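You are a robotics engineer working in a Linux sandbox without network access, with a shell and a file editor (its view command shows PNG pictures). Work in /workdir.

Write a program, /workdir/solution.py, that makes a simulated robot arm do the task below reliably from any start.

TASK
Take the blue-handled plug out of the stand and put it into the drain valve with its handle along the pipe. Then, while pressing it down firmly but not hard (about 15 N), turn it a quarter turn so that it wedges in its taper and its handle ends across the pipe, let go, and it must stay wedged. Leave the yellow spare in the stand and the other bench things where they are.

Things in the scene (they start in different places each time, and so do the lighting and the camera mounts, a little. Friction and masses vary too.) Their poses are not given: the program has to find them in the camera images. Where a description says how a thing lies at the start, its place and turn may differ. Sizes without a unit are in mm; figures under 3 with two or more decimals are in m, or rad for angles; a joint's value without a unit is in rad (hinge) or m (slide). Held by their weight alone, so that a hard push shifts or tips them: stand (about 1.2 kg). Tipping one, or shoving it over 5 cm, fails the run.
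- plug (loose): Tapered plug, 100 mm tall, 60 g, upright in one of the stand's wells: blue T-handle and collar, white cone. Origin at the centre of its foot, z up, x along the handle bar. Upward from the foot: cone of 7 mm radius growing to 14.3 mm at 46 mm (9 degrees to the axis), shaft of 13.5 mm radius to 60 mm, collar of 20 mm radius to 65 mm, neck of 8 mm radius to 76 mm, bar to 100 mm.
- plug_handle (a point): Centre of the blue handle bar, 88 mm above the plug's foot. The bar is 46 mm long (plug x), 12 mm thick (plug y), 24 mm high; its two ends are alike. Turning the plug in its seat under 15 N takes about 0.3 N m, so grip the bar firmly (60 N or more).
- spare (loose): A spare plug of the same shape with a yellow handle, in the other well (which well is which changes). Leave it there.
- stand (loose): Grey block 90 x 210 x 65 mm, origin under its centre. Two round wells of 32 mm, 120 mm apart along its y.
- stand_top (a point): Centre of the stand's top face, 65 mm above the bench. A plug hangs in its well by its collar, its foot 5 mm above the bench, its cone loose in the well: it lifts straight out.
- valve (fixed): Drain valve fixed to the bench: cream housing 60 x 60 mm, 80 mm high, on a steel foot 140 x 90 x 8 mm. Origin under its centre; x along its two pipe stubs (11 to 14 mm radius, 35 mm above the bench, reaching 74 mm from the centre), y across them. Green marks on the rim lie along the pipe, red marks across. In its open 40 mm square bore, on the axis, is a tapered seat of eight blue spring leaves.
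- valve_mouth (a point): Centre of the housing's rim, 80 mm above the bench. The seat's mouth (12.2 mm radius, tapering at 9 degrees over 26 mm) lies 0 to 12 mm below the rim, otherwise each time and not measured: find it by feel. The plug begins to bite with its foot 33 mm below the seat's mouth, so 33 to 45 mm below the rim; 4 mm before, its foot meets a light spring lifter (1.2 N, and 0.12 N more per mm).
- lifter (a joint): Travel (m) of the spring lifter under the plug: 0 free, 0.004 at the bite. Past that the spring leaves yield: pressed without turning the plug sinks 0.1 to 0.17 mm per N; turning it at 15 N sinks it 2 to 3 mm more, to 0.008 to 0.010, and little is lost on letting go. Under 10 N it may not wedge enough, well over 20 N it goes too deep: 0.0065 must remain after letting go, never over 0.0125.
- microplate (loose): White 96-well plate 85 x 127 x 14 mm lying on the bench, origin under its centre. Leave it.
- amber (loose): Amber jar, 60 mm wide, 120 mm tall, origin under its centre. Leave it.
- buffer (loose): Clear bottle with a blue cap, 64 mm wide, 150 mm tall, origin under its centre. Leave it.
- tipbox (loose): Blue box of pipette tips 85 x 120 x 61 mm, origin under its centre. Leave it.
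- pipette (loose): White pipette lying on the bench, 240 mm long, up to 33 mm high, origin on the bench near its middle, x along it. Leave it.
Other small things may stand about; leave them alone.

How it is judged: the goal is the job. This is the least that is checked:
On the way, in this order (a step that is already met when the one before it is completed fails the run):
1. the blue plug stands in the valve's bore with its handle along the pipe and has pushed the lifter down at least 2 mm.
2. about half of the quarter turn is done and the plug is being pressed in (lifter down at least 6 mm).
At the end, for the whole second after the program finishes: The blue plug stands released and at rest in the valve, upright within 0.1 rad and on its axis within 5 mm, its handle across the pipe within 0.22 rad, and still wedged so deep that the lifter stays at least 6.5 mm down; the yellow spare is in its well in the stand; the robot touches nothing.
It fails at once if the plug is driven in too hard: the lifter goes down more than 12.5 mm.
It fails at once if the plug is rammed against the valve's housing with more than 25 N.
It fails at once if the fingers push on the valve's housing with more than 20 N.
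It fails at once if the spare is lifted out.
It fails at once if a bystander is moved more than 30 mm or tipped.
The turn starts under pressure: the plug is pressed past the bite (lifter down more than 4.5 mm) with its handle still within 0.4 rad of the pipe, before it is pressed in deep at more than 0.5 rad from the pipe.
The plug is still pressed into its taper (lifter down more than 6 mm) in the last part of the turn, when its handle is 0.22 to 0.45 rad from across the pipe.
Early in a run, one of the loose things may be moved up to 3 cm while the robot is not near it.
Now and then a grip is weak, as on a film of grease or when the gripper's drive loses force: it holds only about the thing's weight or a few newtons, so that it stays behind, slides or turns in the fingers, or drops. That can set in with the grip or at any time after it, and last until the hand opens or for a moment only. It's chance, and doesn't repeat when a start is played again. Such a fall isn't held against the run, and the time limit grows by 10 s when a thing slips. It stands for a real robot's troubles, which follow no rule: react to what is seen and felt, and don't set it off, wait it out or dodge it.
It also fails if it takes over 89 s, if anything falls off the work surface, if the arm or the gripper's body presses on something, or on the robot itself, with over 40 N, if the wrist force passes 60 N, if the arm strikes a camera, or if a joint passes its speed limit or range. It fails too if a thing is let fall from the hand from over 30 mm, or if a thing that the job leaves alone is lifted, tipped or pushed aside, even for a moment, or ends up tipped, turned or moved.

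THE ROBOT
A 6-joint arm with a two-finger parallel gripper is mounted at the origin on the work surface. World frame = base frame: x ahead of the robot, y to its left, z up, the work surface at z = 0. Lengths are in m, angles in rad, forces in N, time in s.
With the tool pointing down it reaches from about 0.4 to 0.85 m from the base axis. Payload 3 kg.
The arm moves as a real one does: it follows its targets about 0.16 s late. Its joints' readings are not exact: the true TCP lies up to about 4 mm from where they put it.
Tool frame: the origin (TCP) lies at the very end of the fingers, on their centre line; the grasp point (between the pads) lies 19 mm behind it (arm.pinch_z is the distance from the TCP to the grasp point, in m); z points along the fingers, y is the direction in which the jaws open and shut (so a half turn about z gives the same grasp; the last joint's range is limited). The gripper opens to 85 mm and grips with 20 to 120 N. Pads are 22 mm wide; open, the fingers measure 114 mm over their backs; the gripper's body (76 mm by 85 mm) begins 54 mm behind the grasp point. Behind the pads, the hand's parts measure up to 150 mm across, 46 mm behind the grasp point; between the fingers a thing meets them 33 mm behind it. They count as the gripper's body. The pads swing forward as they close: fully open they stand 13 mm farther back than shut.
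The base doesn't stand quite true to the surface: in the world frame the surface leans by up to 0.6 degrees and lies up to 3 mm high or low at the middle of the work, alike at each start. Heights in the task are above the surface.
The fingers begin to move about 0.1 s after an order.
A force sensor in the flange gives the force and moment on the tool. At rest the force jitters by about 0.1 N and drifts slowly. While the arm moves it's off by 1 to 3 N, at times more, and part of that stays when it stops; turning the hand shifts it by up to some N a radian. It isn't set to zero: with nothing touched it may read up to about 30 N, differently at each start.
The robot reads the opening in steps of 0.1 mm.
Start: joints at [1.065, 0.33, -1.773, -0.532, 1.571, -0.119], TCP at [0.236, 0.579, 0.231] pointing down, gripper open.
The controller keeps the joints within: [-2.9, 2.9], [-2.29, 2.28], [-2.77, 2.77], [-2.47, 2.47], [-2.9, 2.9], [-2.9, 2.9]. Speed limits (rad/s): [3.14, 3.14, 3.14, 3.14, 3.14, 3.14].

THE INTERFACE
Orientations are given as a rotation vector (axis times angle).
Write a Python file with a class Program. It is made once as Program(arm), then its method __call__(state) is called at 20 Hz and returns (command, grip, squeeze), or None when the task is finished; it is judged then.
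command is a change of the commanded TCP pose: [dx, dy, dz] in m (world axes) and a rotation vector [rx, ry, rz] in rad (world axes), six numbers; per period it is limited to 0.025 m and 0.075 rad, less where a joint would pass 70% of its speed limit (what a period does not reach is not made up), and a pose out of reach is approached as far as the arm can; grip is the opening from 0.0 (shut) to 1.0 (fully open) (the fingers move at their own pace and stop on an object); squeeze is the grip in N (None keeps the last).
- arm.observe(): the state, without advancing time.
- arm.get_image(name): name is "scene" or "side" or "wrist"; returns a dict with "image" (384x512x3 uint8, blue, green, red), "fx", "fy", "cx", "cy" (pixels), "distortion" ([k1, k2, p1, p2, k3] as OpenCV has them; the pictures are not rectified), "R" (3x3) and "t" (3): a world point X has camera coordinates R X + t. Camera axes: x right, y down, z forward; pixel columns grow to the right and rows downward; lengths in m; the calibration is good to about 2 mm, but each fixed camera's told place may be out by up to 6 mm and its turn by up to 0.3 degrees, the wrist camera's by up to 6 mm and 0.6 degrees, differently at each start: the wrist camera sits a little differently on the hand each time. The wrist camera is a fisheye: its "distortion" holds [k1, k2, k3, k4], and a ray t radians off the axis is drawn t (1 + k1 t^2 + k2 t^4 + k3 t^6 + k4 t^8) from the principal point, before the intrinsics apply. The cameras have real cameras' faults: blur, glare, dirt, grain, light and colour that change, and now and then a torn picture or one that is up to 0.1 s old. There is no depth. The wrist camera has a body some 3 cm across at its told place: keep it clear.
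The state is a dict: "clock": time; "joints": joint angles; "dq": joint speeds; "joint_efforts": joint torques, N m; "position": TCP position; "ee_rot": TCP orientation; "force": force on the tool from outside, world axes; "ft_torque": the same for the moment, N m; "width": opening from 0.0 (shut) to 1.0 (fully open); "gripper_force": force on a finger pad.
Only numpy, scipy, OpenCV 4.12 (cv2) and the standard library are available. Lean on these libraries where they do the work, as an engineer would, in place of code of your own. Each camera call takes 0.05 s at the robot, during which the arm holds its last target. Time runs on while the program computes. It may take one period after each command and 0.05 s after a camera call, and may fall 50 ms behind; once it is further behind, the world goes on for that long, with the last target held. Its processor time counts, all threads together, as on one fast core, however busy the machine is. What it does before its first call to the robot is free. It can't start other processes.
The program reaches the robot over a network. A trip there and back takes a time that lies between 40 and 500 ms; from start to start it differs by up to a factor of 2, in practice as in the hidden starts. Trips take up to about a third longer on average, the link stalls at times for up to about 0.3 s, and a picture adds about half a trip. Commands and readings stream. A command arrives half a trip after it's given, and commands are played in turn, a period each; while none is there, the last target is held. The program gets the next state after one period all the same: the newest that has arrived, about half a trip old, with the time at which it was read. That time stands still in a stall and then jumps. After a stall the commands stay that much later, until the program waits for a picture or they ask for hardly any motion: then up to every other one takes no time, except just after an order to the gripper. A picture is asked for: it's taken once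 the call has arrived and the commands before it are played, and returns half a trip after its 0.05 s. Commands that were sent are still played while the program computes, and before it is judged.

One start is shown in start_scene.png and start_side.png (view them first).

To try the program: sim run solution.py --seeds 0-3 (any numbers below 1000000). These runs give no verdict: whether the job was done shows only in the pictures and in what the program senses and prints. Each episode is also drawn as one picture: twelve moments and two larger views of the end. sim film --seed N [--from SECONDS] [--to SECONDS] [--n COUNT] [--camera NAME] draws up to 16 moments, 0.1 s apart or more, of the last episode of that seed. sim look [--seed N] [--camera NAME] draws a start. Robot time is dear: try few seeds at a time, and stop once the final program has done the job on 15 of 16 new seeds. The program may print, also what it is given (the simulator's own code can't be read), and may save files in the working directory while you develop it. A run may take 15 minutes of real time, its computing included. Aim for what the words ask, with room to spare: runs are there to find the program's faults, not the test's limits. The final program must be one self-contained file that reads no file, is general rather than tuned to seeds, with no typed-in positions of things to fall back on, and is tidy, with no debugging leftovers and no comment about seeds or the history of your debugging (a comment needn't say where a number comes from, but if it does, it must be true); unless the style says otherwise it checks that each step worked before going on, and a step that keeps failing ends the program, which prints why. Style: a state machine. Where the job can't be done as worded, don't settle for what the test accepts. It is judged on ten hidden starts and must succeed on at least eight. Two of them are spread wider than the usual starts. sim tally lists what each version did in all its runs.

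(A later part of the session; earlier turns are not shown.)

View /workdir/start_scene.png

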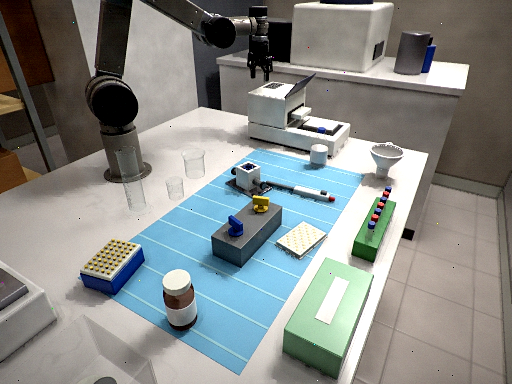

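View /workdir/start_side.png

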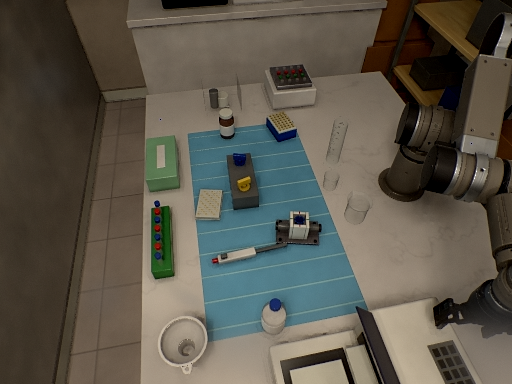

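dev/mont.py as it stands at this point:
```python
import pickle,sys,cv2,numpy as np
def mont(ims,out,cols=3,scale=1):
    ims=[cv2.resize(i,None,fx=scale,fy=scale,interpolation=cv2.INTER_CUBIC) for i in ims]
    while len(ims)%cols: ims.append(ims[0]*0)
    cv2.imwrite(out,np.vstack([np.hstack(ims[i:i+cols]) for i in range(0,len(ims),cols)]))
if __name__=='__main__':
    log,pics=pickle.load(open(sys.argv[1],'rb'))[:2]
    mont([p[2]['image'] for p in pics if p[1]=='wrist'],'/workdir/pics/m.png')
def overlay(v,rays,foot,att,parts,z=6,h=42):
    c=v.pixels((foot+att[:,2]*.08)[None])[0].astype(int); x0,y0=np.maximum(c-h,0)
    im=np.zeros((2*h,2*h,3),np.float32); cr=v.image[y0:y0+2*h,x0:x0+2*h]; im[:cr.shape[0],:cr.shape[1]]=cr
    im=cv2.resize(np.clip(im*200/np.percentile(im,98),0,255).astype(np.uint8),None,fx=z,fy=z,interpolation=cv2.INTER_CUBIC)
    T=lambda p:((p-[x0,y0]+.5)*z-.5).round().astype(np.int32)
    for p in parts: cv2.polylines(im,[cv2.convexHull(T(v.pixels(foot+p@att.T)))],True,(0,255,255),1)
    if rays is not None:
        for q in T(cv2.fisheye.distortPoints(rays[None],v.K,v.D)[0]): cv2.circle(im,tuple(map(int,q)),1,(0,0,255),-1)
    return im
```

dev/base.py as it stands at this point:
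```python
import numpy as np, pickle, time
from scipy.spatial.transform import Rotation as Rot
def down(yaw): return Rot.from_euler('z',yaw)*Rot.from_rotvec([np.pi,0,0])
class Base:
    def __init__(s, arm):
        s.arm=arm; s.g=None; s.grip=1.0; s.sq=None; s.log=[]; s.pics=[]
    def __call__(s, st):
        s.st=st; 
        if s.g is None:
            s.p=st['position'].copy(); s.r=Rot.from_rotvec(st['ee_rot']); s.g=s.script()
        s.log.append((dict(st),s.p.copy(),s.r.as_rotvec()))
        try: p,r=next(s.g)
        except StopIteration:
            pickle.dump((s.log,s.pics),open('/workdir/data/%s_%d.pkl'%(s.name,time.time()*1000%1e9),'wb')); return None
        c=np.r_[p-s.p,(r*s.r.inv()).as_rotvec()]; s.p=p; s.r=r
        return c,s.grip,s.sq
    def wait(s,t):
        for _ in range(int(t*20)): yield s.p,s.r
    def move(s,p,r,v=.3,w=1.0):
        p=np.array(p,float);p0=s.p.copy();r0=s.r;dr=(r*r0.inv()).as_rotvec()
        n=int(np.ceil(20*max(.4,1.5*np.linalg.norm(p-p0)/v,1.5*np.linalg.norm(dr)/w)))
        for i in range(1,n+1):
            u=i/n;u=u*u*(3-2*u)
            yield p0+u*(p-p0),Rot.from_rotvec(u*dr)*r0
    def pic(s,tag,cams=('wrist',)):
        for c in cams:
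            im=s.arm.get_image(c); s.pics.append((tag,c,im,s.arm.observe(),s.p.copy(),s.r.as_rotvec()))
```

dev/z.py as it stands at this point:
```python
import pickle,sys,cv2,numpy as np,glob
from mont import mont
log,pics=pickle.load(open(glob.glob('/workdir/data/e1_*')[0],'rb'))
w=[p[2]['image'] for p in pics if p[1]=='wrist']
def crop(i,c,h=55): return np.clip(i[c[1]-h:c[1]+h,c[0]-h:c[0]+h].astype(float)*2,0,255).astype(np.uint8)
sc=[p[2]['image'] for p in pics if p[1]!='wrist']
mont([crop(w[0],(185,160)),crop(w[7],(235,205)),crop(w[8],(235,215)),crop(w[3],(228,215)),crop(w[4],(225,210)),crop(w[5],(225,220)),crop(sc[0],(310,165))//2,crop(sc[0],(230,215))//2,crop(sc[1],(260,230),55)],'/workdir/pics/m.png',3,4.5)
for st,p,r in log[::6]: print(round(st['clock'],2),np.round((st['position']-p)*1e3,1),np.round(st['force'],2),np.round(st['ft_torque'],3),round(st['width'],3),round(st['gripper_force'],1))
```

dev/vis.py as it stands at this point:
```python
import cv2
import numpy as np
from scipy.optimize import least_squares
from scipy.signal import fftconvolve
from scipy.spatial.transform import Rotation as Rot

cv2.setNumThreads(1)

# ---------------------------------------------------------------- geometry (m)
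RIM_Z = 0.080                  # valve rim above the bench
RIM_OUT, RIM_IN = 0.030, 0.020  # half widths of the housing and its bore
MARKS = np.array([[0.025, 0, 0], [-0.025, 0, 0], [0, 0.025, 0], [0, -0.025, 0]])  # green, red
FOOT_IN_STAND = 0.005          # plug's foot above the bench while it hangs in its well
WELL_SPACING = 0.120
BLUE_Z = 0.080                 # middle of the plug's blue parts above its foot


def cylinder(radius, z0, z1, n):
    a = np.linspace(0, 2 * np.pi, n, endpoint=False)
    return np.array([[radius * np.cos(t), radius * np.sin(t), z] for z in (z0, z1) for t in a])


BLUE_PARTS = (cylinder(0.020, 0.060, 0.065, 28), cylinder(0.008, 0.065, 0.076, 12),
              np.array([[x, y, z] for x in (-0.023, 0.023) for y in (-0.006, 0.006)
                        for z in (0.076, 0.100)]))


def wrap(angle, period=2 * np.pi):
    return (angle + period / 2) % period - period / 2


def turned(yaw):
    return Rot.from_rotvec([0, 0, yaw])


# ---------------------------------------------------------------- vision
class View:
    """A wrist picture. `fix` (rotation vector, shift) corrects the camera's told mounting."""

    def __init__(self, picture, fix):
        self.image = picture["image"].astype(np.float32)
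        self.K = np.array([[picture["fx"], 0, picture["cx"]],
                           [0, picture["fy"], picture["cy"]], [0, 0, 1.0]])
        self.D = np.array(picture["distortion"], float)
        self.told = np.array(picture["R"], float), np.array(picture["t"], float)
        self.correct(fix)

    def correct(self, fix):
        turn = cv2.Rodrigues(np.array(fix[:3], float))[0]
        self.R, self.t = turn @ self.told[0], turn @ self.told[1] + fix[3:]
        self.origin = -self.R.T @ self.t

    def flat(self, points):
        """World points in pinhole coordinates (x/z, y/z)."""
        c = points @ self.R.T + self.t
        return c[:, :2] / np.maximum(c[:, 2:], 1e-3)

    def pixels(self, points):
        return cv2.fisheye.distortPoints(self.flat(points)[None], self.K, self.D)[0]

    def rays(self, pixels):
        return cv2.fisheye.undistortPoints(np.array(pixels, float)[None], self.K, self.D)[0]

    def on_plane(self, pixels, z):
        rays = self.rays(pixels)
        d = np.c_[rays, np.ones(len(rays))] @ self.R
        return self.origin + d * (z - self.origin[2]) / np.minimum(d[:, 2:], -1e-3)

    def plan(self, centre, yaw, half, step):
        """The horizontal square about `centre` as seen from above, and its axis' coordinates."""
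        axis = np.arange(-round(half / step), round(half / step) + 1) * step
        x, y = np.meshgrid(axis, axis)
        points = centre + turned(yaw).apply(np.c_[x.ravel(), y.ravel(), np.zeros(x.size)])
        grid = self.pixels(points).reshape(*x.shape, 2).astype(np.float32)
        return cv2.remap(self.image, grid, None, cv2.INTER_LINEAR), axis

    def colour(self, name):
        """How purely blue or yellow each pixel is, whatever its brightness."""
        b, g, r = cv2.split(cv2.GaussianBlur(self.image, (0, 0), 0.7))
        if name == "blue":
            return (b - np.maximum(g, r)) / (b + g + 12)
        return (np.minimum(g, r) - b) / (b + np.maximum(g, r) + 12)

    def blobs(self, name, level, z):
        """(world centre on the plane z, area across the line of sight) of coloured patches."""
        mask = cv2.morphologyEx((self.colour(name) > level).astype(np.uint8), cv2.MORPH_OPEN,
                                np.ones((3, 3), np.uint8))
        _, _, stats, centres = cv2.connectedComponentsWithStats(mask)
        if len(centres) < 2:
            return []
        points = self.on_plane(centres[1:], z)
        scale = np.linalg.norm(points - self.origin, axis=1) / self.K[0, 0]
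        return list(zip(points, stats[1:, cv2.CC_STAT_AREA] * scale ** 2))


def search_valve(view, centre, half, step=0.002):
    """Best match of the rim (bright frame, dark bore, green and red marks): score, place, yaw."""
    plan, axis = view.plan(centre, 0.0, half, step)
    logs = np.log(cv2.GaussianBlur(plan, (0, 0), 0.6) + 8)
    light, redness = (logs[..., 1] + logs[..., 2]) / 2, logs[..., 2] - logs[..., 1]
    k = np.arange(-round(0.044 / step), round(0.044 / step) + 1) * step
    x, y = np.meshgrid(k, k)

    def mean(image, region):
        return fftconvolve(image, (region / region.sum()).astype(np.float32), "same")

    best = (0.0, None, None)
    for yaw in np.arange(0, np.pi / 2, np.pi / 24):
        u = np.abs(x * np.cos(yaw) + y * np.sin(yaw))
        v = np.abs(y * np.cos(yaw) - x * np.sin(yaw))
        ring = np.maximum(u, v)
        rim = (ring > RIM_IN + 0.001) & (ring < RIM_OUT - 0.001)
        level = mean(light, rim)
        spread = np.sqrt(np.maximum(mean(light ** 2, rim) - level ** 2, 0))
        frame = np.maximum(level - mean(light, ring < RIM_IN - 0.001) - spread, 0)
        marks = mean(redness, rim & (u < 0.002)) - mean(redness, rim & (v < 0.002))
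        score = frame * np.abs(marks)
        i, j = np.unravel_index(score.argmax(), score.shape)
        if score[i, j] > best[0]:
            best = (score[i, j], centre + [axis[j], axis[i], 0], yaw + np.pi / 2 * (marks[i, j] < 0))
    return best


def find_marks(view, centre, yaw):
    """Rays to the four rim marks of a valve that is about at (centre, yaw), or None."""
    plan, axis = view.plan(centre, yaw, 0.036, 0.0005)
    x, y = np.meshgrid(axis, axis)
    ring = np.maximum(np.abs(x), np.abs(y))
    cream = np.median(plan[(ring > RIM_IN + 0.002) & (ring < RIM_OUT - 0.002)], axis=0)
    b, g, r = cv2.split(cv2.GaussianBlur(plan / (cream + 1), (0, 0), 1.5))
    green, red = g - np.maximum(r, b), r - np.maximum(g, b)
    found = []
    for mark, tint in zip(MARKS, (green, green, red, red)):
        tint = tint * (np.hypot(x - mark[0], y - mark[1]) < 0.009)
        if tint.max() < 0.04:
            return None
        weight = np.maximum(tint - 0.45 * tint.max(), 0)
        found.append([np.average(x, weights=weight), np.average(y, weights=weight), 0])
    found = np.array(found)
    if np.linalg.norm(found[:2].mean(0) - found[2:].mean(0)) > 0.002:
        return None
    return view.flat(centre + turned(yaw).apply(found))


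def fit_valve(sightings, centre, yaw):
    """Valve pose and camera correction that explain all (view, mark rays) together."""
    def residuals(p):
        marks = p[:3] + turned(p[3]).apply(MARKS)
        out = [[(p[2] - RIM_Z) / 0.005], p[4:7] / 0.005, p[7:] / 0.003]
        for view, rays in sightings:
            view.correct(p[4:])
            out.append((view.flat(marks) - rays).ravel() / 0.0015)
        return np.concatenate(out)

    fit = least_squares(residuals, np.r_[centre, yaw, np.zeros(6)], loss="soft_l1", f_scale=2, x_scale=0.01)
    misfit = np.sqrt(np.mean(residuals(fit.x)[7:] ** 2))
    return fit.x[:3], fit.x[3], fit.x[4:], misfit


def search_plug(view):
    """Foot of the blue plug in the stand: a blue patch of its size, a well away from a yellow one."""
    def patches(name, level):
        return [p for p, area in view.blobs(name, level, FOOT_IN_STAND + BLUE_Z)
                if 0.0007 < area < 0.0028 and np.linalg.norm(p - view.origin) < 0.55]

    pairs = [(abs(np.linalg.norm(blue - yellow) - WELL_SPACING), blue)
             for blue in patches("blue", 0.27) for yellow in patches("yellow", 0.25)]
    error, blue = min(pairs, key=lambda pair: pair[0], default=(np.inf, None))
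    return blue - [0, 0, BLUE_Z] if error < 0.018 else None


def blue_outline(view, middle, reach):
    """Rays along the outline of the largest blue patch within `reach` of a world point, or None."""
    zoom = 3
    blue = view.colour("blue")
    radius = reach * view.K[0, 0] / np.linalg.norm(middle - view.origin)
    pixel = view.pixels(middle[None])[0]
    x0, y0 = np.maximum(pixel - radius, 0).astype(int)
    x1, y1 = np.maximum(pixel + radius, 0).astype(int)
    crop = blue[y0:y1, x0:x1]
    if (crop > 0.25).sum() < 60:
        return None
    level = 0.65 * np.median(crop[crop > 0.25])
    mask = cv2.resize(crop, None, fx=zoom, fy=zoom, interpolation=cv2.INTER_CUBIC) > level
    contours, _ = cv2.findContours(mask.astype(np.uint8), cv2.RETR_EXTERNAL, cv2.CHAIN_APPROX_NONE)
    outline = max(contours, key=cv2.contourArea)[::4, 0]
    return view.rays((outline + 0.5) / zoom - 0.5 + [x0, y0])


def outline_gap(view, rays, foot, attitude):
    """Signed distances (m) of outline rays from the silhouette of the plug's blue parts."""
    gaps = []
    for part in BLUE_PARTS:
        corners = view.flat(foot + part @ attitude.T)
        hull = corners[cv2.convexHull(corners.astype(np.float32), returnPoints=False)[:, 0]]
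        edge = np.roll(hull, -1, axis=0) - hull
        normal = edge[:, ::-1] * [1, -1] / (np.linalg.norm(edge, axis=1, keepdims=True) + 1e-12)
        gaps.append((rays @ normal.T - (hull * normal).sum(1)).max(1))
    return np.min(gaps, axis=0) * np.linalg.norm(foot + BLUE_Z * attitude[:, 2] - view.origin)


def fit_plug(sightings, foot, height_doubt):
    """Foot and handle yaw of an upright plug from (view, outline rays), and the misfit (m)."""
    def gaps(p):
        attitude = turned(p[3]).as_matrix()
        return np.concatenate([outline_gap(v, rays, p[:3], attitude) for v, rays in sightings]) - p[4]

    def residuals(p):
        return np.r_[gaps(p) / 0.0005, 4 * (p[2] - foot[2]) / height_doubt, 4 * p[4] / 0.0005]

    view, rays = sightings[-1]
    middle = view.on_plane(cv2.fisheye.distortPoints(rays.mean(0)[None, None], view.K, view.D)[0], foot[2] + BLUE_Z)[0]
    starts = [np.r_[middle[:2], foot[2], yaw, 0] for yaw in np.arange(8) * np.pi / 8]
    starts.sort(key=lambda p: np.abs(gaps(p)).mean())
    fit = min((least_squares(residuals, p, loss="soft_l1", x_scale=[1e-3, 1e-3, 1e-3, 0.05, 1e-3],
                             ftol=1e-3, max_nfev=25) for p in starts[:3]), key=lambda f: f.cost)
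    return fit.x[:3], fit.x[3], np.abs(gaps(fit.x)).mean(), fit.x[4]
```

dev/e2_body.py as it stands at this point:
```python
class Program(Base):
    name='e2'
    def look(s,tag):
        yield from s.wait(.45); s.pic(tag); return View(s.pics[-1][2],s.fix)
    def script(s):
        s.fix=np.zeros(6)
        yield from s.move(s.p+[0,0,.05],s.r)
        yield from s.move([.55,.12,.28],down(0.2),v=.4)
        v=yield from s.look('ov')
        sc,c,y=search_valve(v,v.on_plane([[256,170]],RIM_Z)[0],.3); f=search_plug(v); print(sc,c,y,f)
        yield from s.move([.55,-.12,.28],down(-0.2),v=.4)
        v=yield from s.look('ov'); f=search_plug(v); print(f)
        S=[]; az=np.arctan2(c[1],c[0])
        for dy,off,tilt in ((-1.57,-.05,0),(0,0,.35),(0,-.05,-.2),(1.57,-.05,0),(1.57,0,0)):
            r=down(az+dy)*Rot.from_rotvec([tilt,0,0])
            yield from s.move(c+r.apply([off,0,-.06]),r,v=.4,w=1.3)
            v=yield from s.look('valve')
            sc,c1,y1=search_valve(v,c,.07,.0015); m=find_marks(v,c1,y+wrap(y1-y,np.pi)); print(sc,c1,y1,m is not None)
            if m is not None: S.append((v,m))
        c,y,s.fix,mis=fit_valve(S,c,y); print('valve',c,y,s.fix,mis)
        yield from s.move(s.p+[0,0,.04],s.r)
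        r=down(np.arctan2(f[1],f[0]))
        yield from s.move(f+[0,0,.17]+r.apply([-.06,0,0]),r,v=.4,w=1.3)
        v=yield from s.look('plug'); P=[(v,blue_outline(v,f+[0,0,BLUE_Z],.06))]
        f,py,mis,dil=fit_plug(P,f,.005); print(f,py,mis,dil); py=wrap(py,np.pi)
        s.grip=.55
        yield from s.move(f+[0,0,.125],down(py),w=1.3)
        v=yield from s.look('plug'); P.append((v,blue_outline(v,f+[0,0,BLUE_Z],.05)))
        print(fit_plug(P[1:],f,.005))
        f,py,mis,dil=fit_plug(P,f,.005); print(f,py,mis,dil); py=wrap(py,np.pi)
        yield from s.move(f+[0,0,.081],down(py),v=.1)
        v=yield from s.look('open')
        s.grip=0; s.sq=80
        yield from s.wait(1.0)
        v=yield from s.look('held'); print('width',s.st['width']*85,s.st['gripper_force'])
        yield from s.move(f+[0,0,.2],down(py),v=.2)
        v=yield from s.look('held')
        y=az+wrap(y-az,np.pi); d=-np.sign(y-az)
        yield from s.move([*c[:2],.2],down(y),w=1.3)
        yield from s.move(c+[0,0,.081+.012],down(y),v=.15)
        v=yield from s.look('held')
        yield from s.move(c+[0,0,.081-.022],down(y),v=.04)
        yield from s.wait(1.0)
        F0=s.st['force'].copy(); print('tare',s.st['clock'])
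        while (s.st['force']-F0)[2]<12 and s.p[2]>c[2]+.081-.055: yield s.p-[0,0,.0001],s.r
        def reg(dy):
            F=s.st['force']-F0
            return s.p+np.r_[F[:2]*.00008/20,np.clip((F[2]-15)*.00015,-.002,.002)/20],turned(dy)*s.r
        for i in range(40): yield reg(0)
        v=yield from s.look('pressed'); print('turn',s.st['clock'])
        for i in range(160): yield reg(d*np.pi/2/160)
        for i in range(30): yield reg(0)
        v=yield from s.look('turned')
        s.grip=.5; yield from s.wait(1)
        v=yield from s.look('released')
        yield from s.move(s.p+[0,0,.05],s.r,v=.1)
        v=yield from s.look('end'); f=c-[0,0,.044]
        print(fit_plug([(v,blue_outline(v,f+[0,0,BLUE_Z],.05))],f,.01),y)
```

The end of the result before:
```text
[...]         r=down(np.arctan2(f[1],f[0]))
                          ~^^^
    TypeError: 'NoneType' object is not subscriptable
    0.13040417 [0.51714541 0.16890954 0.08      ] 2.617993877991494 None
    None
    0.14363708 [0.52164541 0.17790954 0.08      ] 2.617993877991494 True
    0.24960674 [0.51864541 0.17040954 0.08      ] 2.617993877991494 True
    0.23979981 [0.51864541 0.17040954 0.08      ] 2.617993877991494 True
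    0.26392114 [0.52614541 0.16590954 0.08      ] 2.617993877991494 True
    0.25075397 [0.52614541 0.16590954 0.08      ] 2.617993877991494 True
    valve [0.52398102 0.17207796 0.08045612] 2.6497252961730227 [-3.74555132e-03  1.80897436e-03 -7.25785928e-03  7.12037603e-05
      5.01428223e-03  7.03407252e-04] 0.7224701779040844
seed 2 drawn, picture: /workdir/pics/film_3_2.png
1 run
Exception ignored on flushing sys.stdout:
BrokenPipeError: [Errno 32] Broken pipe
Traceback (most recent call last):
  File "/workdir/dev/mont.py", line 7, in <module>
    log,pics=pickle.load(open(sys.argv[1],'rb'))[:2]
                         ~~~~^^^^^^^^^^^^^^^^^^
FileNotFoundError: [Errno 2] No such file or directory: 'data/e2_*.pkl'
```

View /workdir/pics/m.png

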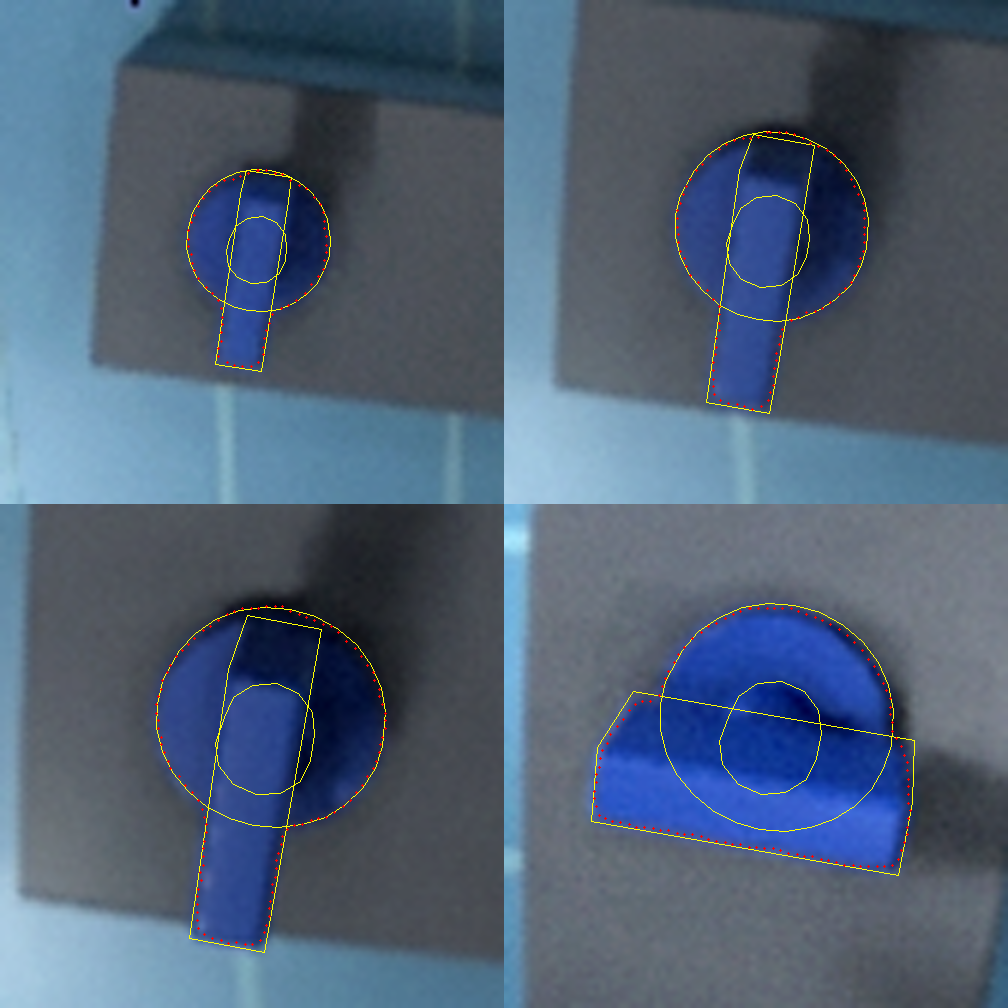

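```bash
cd /workdir/dev; python3 - <<'E'
s=open('base.py').read()
s=s.replace("except StopIteration:\n","except Exception as e:\n            if not isinstance(e,StopIteration):\n                import traceback; print(traceback.format_exc())\n")
open('base.py','w').write(s)
E
cat > e3_body.py <<'E'
class Program(Base):
    name='e3'
    def script(s):
        s.pic('start',('scene','side'))
        yield from s.move(s.p+[0,0,.05],s.r)
        for az in (.3,-.2):
            yield from s.move([.52*np.cos(az),.52*np.sin(az),.26],down(az),v=.45); yield from s.wait(.4); s.pic('ov')
E
cat base.py e3_body.py > e3.py; cd ..; sim run dev/e3.py --seeds 2-7 | grep -v drawn; cat > dev/t2.py <<'E'
import pickle,glob,time
from vis import *
from mont import *
ims=[]
for f in sorted(glob.glob('/workdir/data/e3_*')):
    log,pics=pickle.load(open(f,'rb'))
    ims+=[p[2]['image'] for p in pics if p[1]=='wrist']
mont(ims,'/workdir/pics/m.png',4)
E
cd dev; python3 t2.py
```

View /workdir/pics/m.png

```text
seed 2: ran (6.18 s)
  peaks (forces smoothed over 0.04 s; joint_speed as a share of its limit): {'wrist_N': 1.73, 'joint_speed': 0.27}
seed 3: ran (6.21 s)
  peaks (forces smoothed over 0.04 s; joint_speed as a share of its limit): {'wrist_N': 1.73, 'joint_speed': 0.27}
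seed 4: ran (6.12 s)
  peaks (forces smoothed over 0.04 s; joint_speed as a share of its limit): {'wrist_N': 1.91, 'joint_speed': 0.27}
seed 5: ran (6.18 s)
  peaks (forces smoothed over 0.04 s; joint_speed as a share of its limit): {'wrist_N': 1.69, 'joint_speed': 0.27}
seed 6: ran (6.06 s)
  peaks (forces smoothed over 0.04 s; joint_speed as a share of its limit): {'wrist_N': 1.36, 'joint_speed': 0.27}
seed 7: ran (6.2 s)
  peaks (forces smoothed over 0.04 s; joint_speed as a share of its limit): {'wrist_N': 1.73, 'joint_speed': 0.27}
6 run
```

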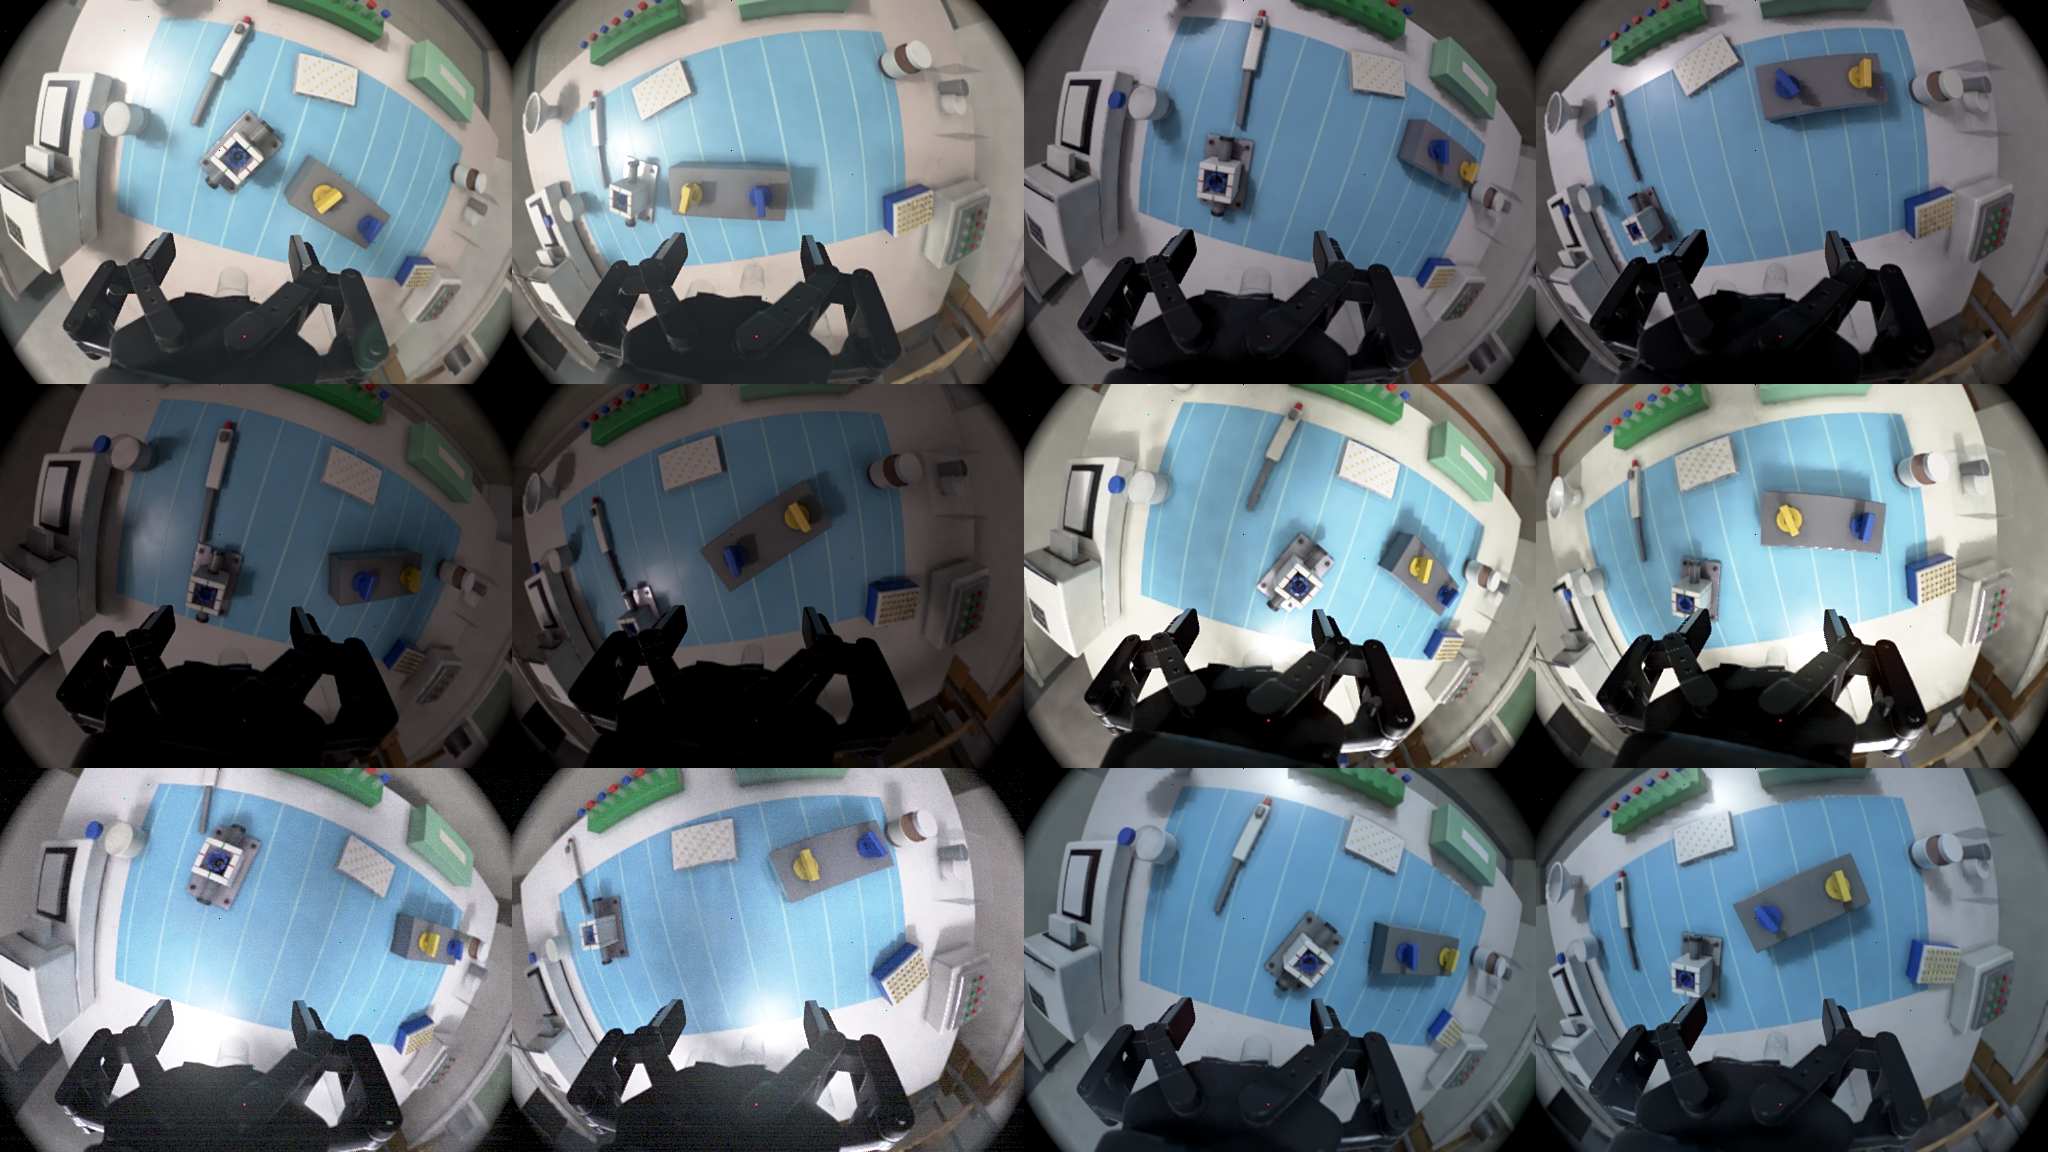

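```bash
cd /workdir/dev; cat > t3.py <<'E'
import pickle,glob,time
from vis import *
from mont import *
ims=[]
def norm(im):
    im=im.astype(np.float32)
    px=cv2.GaussianBlur(im,(0,0),1.5)[::4,::4].reshape(-1,3)
    top=px.max(1); sat=(top-px.min(1))/(top+1)
    grey=px[(top>np.percentile(top,50))&(top<245)]; sat=sat[(top>np.percentile(top,50))&(top<245)]
    w=np.median(grey[sat<np.percentile(sat,45)],axis=0)
    print(w)
    return im*100/w
for f in sorted(glob.glob('/workdir/data/e[13]_*')):
    log,pics=pickle.load(open(f,'rb'))
    for p in [p for p in pics if p[1]=='wrist'][:2]:
        b,g,r=cv2.split(cv2.GaussianBlur(norm(p[2]['image']),(0,0),.8))
        bl=(b-g-.5*np.abs(g-r))/(b+g+20); ye=(np.minimum(g,r)-b)/(b+g+20)
        a=cv2.applyColorMap(np.clip(128+np.where(ye>0.02,-ye,np.maximum(bl,0))*320,0,255).astype(np.uint8),cv2.COLORMAP_TURBO)
        ims.append(a[:300])
mont(ims,'/workdir/pics/m.png',4)
for f in sorted(glob.glob('/workdir/data/e3_*')):
    log,pics=pickle.load(open(f,'rb'))
    for p in [p for p in pics if p[1]=='wrist'][:2]:
        v=View(p[2],np.zeros(6)); print(search_valve(v,v.on_plane([[256,150]],RIM_Z)[0],.3))
E
python3 t3.py
```

View /workdir/pics/m.png

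```text
[66.96496 65.75816 64.43961]
[65.93098  64.53169  63.039135]
[190.09283 197.66118 204.94513]
[169.44708 176.94504 185.94148]
[140.48561 135.91937 139.72882]
[135.6826  129.95032 134.55827]
[75.538025 75.62462  83.51674 ]
[64.4419  64.87294 71.66598]
[204.66118 216.50592 216.7378 ]
[195.86945 208.06537 209.15741]
[206.6914  198.92984 199.52225]
[207.92181 200.26695 202.12592]
[160.47362 150.21747 138.28745]
[157.7834  147.8123  136.65742]
(np.float32(0.16937676), array([0.51792075, 0.17041809, 0.08      ]), np.float64(2.617993877991494))
(np.float32(0.040552784), array([ 0.46751837, -0.12608563,  0.08      ]), np.float64(1.308996938995747))
(np.float32(0.32023644), array([0.45790733, 0.23045438, 0.08      ]), np.float64(0.1308996938995747))
(np.float32(0.08028625), array([0.4035239 , 0.07994208, 0.08      ]), np.float64(0.916297857297023))
(np.float32(0.35553277), array([0.41586894, 0.19841173, 0.08      ]), np.float64(0.0))
(np.float32(0.08367739), array([ 0.52146191, -0.08991963,  0.08      ]), np.float64(1.7016960206944713))
(np.float32(0.17516537), array([0.46789973, 0.09045601, 0.08      ]), np.float64(2.748893571891069))
(np.float32(0.13101128), array([0.46356295, 0.08844415, 0.08      ]), np.float64(2.748893571891069))
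(np.float32(0.23804699), array([0.60827115, 0.23062147, 0.08      ]), np.float64(3.0106929596902186))
(np.float32(0.038976908), array([ 0.41943004, -0.32002065,  0.08      ]), np.float64(2.0943951023931953))
(np.float32(0.27806315), array([0.48152456, 0.07653288, 0.08      ]), np.float64(2.748893571891069))
(np.float32(0.20593932), array([0.4775075 , 0.08192864, 0.08      ]), np.float64(2.748893571891069))
```

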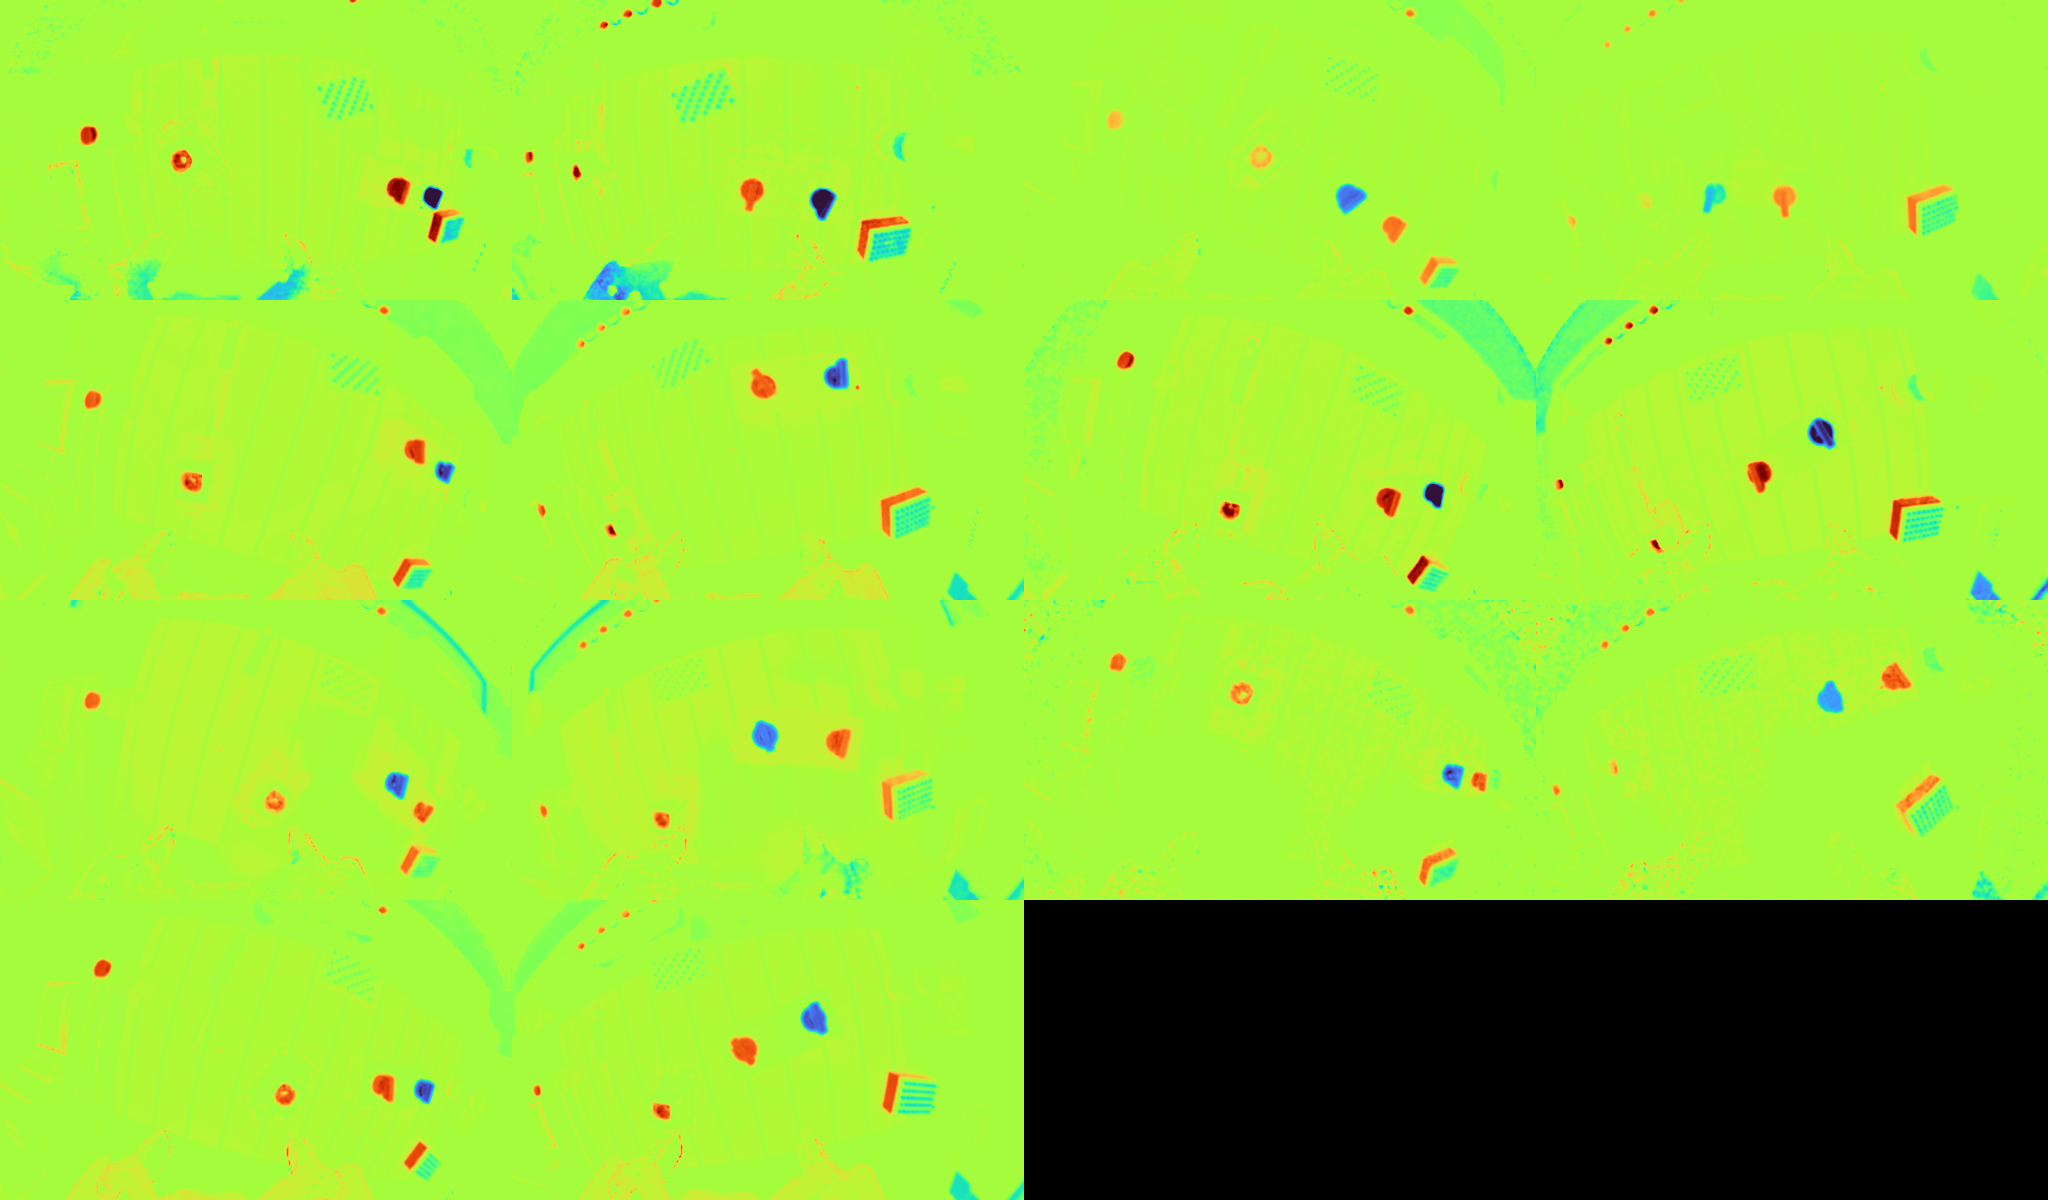

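```bash
cd /workdir/dev; python3 - <<'E'
s=open('vis.py').read()
a=s.index('    def colour(self, name):'); b=s.index('def search_valve')
s=s[:a]+'''    def patches(self, tint, z):
        """(world centre on the plane z, area across the line of sight) of the patches of a tint."""
        mask = cv2.morphologyEx((tint > FAINT).astype(np.uint8), cv2.MORPH_OPEN, np.ones((3, 3), np.uint8))
        _, labels, stats, _ = cv2.connectedComponentsWithStats(mask)
        found = []
        for label, (x, y, w, h, area) in enumerate(stats):
            if label == 0 or area < 25:
                continue
            values = tint[y:y + h, x:x + w] * (labels[y:y + h, x:x + w] == label)
            rows, columns = np.nonzero(values > 0.5 * np.percentile(values[values > 0], 75))
            point = self.on_plane([[x + columns.mean(), y + rows.mean()]], z)[0]
            distance = np.linalg.norm(point - self.origin)
            if distance < SIGHT:
                found.append((point, len(rows) * (distance / self.K[0, 0]) ** 2))
        return found


'''+s[b:]
s=s.replace('''        self.image = picture["image"].astype(np.float32)
''','''        self.image = white_balanced(picture["image"])
        b, g, r = cv2.split(cv2.GaussianBlur(self.image, (0, 0), 0.8))
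        self.blue = (b - g - np.abs(g - r) / 2) / (b + g + 20)  # about zero on grey and on light blue
        self.yellow = (np.minimum(g, r) - b) / (b + g + 20)
''')
s=s.replace('''class View:''','''FAINT = 0.07                   # least tint that counts as blue or yellow
SIGHT = 0.55                   # farthest that things are recognised from the wrist camera


def white_balanced(image):
    """The picture scaled so that its bright, nearly grey parts read 100 in each channel."""
    image = image.astype(np.float32)
    pixels = cv2.GaussianBlur(image, (0, 0), 1.5)[::4, ::4].reshape(-1, 3)
    top = pixels.max(1)
    unclipped = top <= max(245, np.percentile(top, 60))
    pixels = pixels[(top >= np.median(top)) & unclipped]
    saturation = np.ptp(pixels, axis=1) / (pixels.max(1) + 1)
    return image * 100 / (np.median(pixels[saturation <= np.percentile(saturation, 45)], axis=0) + 1)


class View:''')
s=s.replace('def search_valve(view, centre, half, step=0.002):','def match_rim(view, centre, step=0.002):').replace("plan, axis = view.plan(centre, 0.0, half, step)","plan, axis = view.plan(centre, 0.0, 0.064, step)")
s=s.replace('''    k = np.arange(-round(0.044 / step), round(0.044 / step) + 1) * step
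''','''    k = np.arange(-22, 23) * step
    axis = axis[22:-22]
''').replace('"same")','"valid")').replace('best = (0.0, None, None)','best = (0.0, centre, 0.0)')
s=s.replace('''def fit_valve(''','''def search_valve(view):
    """Rim centre and pipe yaw of the valve, tried about each blue patch (its seat), or None."""
    matches = [match_rim(view, point) for point, area in view.patches(view.blue, RIM_Z) if area < 0.002]
    for score, centre, yaw in sorted(matches, key=lambda match: -match[0]):
        if score > 0.05 and find_marks(view, centre, yaw) is not None:
            return centre, yaw
    return None


def fit_valve(''')
a=s.index('def search_plug'); b=s.index('def blue_outline')
s=s[:a]+'''def search_plug(view):
    """Foot and yaw of the blue plug in the stand (its outline, a well away from the spare), or None."""
    def patches(tint):
        return [p for p, area in view.patches(tint, FOOT_IN_STAND + BLUE_Z) if 0.0007 < area < 0.0028]

    spares = patches(view.yellow)
    fits = []
    for middle in patches(view.blue):
        if any(abs(np.linalg.norm(middle - spare) - WELL_SPACING) < 0.018 for spare in spares):
            rays = blue_outline(view, middle, 0.045)
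            if rays is not None:
                fits.append(fit_plug([(view, rays)], middle - [0, 0, BLUE_Z], 0.003))
    print('   fits',fits)
    return min(fits, key=lambda fit: fit[2])[:2] if fits else None


'''+s[b:]
s=s.replace('''    blue = view.colour("blue")
''','').replace('crop = blue[','crop = view.blue[').replace('''    if (crop > 0.25).sum() < 60:
        return None
    level = 0.65 * np.median(crop[crop > 0.25])''','''    if (crop > FAINT).sum() < 60:
        return None
    level = 0.5 * np.median(crop[crop > FAINT])''')
open('vis.py','w').write(s)
s=open('e2_body.py').read()
s=s.replace("sc,c,y=search_valve(v,v.on_plane([[256,170]],RIM_Z)[0],.3); f=search_plug(v); print(sc,c,y,f)","c,y=search_valve(v); f=search_plug(v)[0]; print(c,y,f)")
s=s.replace("""        yield from s.move([.55,-.12,.28],down(-0.2),v=.4)
        v=yield from s.look('ov'); f=search_plug(v); print(f)
""","").replace("search_valve(v,c,.07,.0015)","match_rim(v,c)").replace("[.55,.12,.28],down(0.2)","[.5,.14,.26],down(0.28)")
open('e2_body.py','w').write(s)
E
cat > t4.py <<'E'
import pickle,glob,time
from vis import *
np.set_printoptions(precision=4,suppress=True,linewidth=150,legacy='1.25')
for f in sorted(glob.glob('/workdir/data/e[13]_*')):
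    log,pics=pickle.load(open(f,'rb'))
    for p in [p for p in pics if p[1]=='wrist'][:2]:
        t=time.time();v=View(p[2],np.zeros(6)); print(search_valve(v),time.time()-t,[round(match_rim(v,q)[0],3) for q,a in v.patches(v.blue,RIM_Z)]); search_plug(v)
E
python3 t4.py
```

```text
(array([0.5744, 0.3011, 0.08  ]), 0.5235987755982988) 0.17786407470703125 [0.111, 0.343, 0.29]
   fits [(array([ 0.5271, -0.0971,  0.0038]), -0.163047030101213, 0.0006362674946190547, -0.00047589511031892066)]
None 0.36834192276000977 [0.0, 0.139, 0.1, 0.185, 0.044, 0.074, 0.0, 0.0]
   fits [(array([ 0.5224, -0.0952,  0.0049]), 2.973756634771965, 0.0003451119269976062, 0.00021484333731990556), (array([ 0.609 , -0.134 ,  0.3145]), 3.6032526381467336, 0.0005301422542182693, -0.014268063877137244)]
(array([0.5185, 0.1702, 0.08  ]), 2.617993877991494) 0.23017144203186035 [0.005, 0.002, 0.16, 0.021]
   fits [(array([ 0.4718, -0.1081,  0.0045]), -0.16238806765812627, 0.00046934952843340086, -0.001059826631679603)]
None 0.16376781463623047 [0.003, 0.011, 0.033, 0.004]
   fits [(array([ 0.4686, -0.1035,  0.0044]), -0.10332835041110755, 0.0003517515388324239, -0.00015067619742486392)]
(array([0.4582, 0.232 , 0.08  ]), 0.1308996938995747) 0.2307300567626953 [0.004, 0.03, 0.088, 0.307]
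   fits [(array([ 0.6478, -0.1477,  0.0018]), 0.4741589841015509, 0.0005455742075102171, -0.00015374295991361472)]
None 0.26483774185180664 [0.033, 0.037, 0.038, 0.007, 0.011, 0.124]
   fits [(array([ 0.6446, -0.1442,  0.0049]), 0.4027820873965832, 0.0004639121619859473, -8.784033544019991e-05)]
(array([0.416 , 0.1975, 0.08  ]), 0.0) 0.2615950107574463 [0.017, 0.058, 0.058, 0.388, 0.0]
   fits [(array([ 0.5188, -0.0685,  0.0048]), 3.252208105697113, 0.0004927383748909159, -8.932906812470553e-05)]
None 0.21709513664245605 [0.023, 0.09, 0.098, 0.043, 0.0]
   fits [(array([ 0.5161, -0.0719,  0.0048]), 0.10497592505098238, 0.0004645498441175121, -0.0001180525304573024)]
(array([0.4669, 0.0902, 0.08  ]), 2.748893571891069) 0.20794367790222168 [0.003, 0.051, 0.167, 0.1]
   fits [(array([ 0.539 , -0.2572, -0.0098]), 2.7635966220732486, 0.0010418353173870763, -0.0006364537773927253)]
None 0.26209592819213867 [0.013, 0.046, 0.048, 0.012, 0.113, 0.062]
   fits [(array([ 0.5366, -0.2459,  0.0047]), 2.7461875505867672, 0.0004835229045878681, -0.00011513635669340478)]
(array([0.6086, 0.2298, 0.08  ]), 3.0106929596902186) 0.2023026943206787 [0.004, 0.043, 0.222, 0.0]
   fits []
None 0.21072936058044434 [0.03, 0.078, 0.029, 0.089, 0.026]
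   fits [(array([ 0.638 , -0.3238,  0.005 ]), 0.5217550457714828, 0.0014049187788706182, -0.00023426468180032166)]
(array([0.4825, 0.0766, 0.08  ]), 2.748893571891069) 0.2956547737121582 [0.012, 0.024, 0.014, 0.099, 0.243, 0.0]
   fits [(array([ 0.5561, -0.0992,  0.0046]), 0.4913113331344866, 0.0005644736485325871, -0.0002989343538753295)]
(array([0.4767, 0.0814, 0.08  ]), 2.748893571891069) 0.29184556007385254 [0.035, 0.033, 0.03, 0.048, 0.204, 0.099]
   fits [(array([ 0.5515, -0.0957,  0.0053]), 0.47298460719437485, 0.00040492521992925123, -1.4043383875745221e-05)]
```

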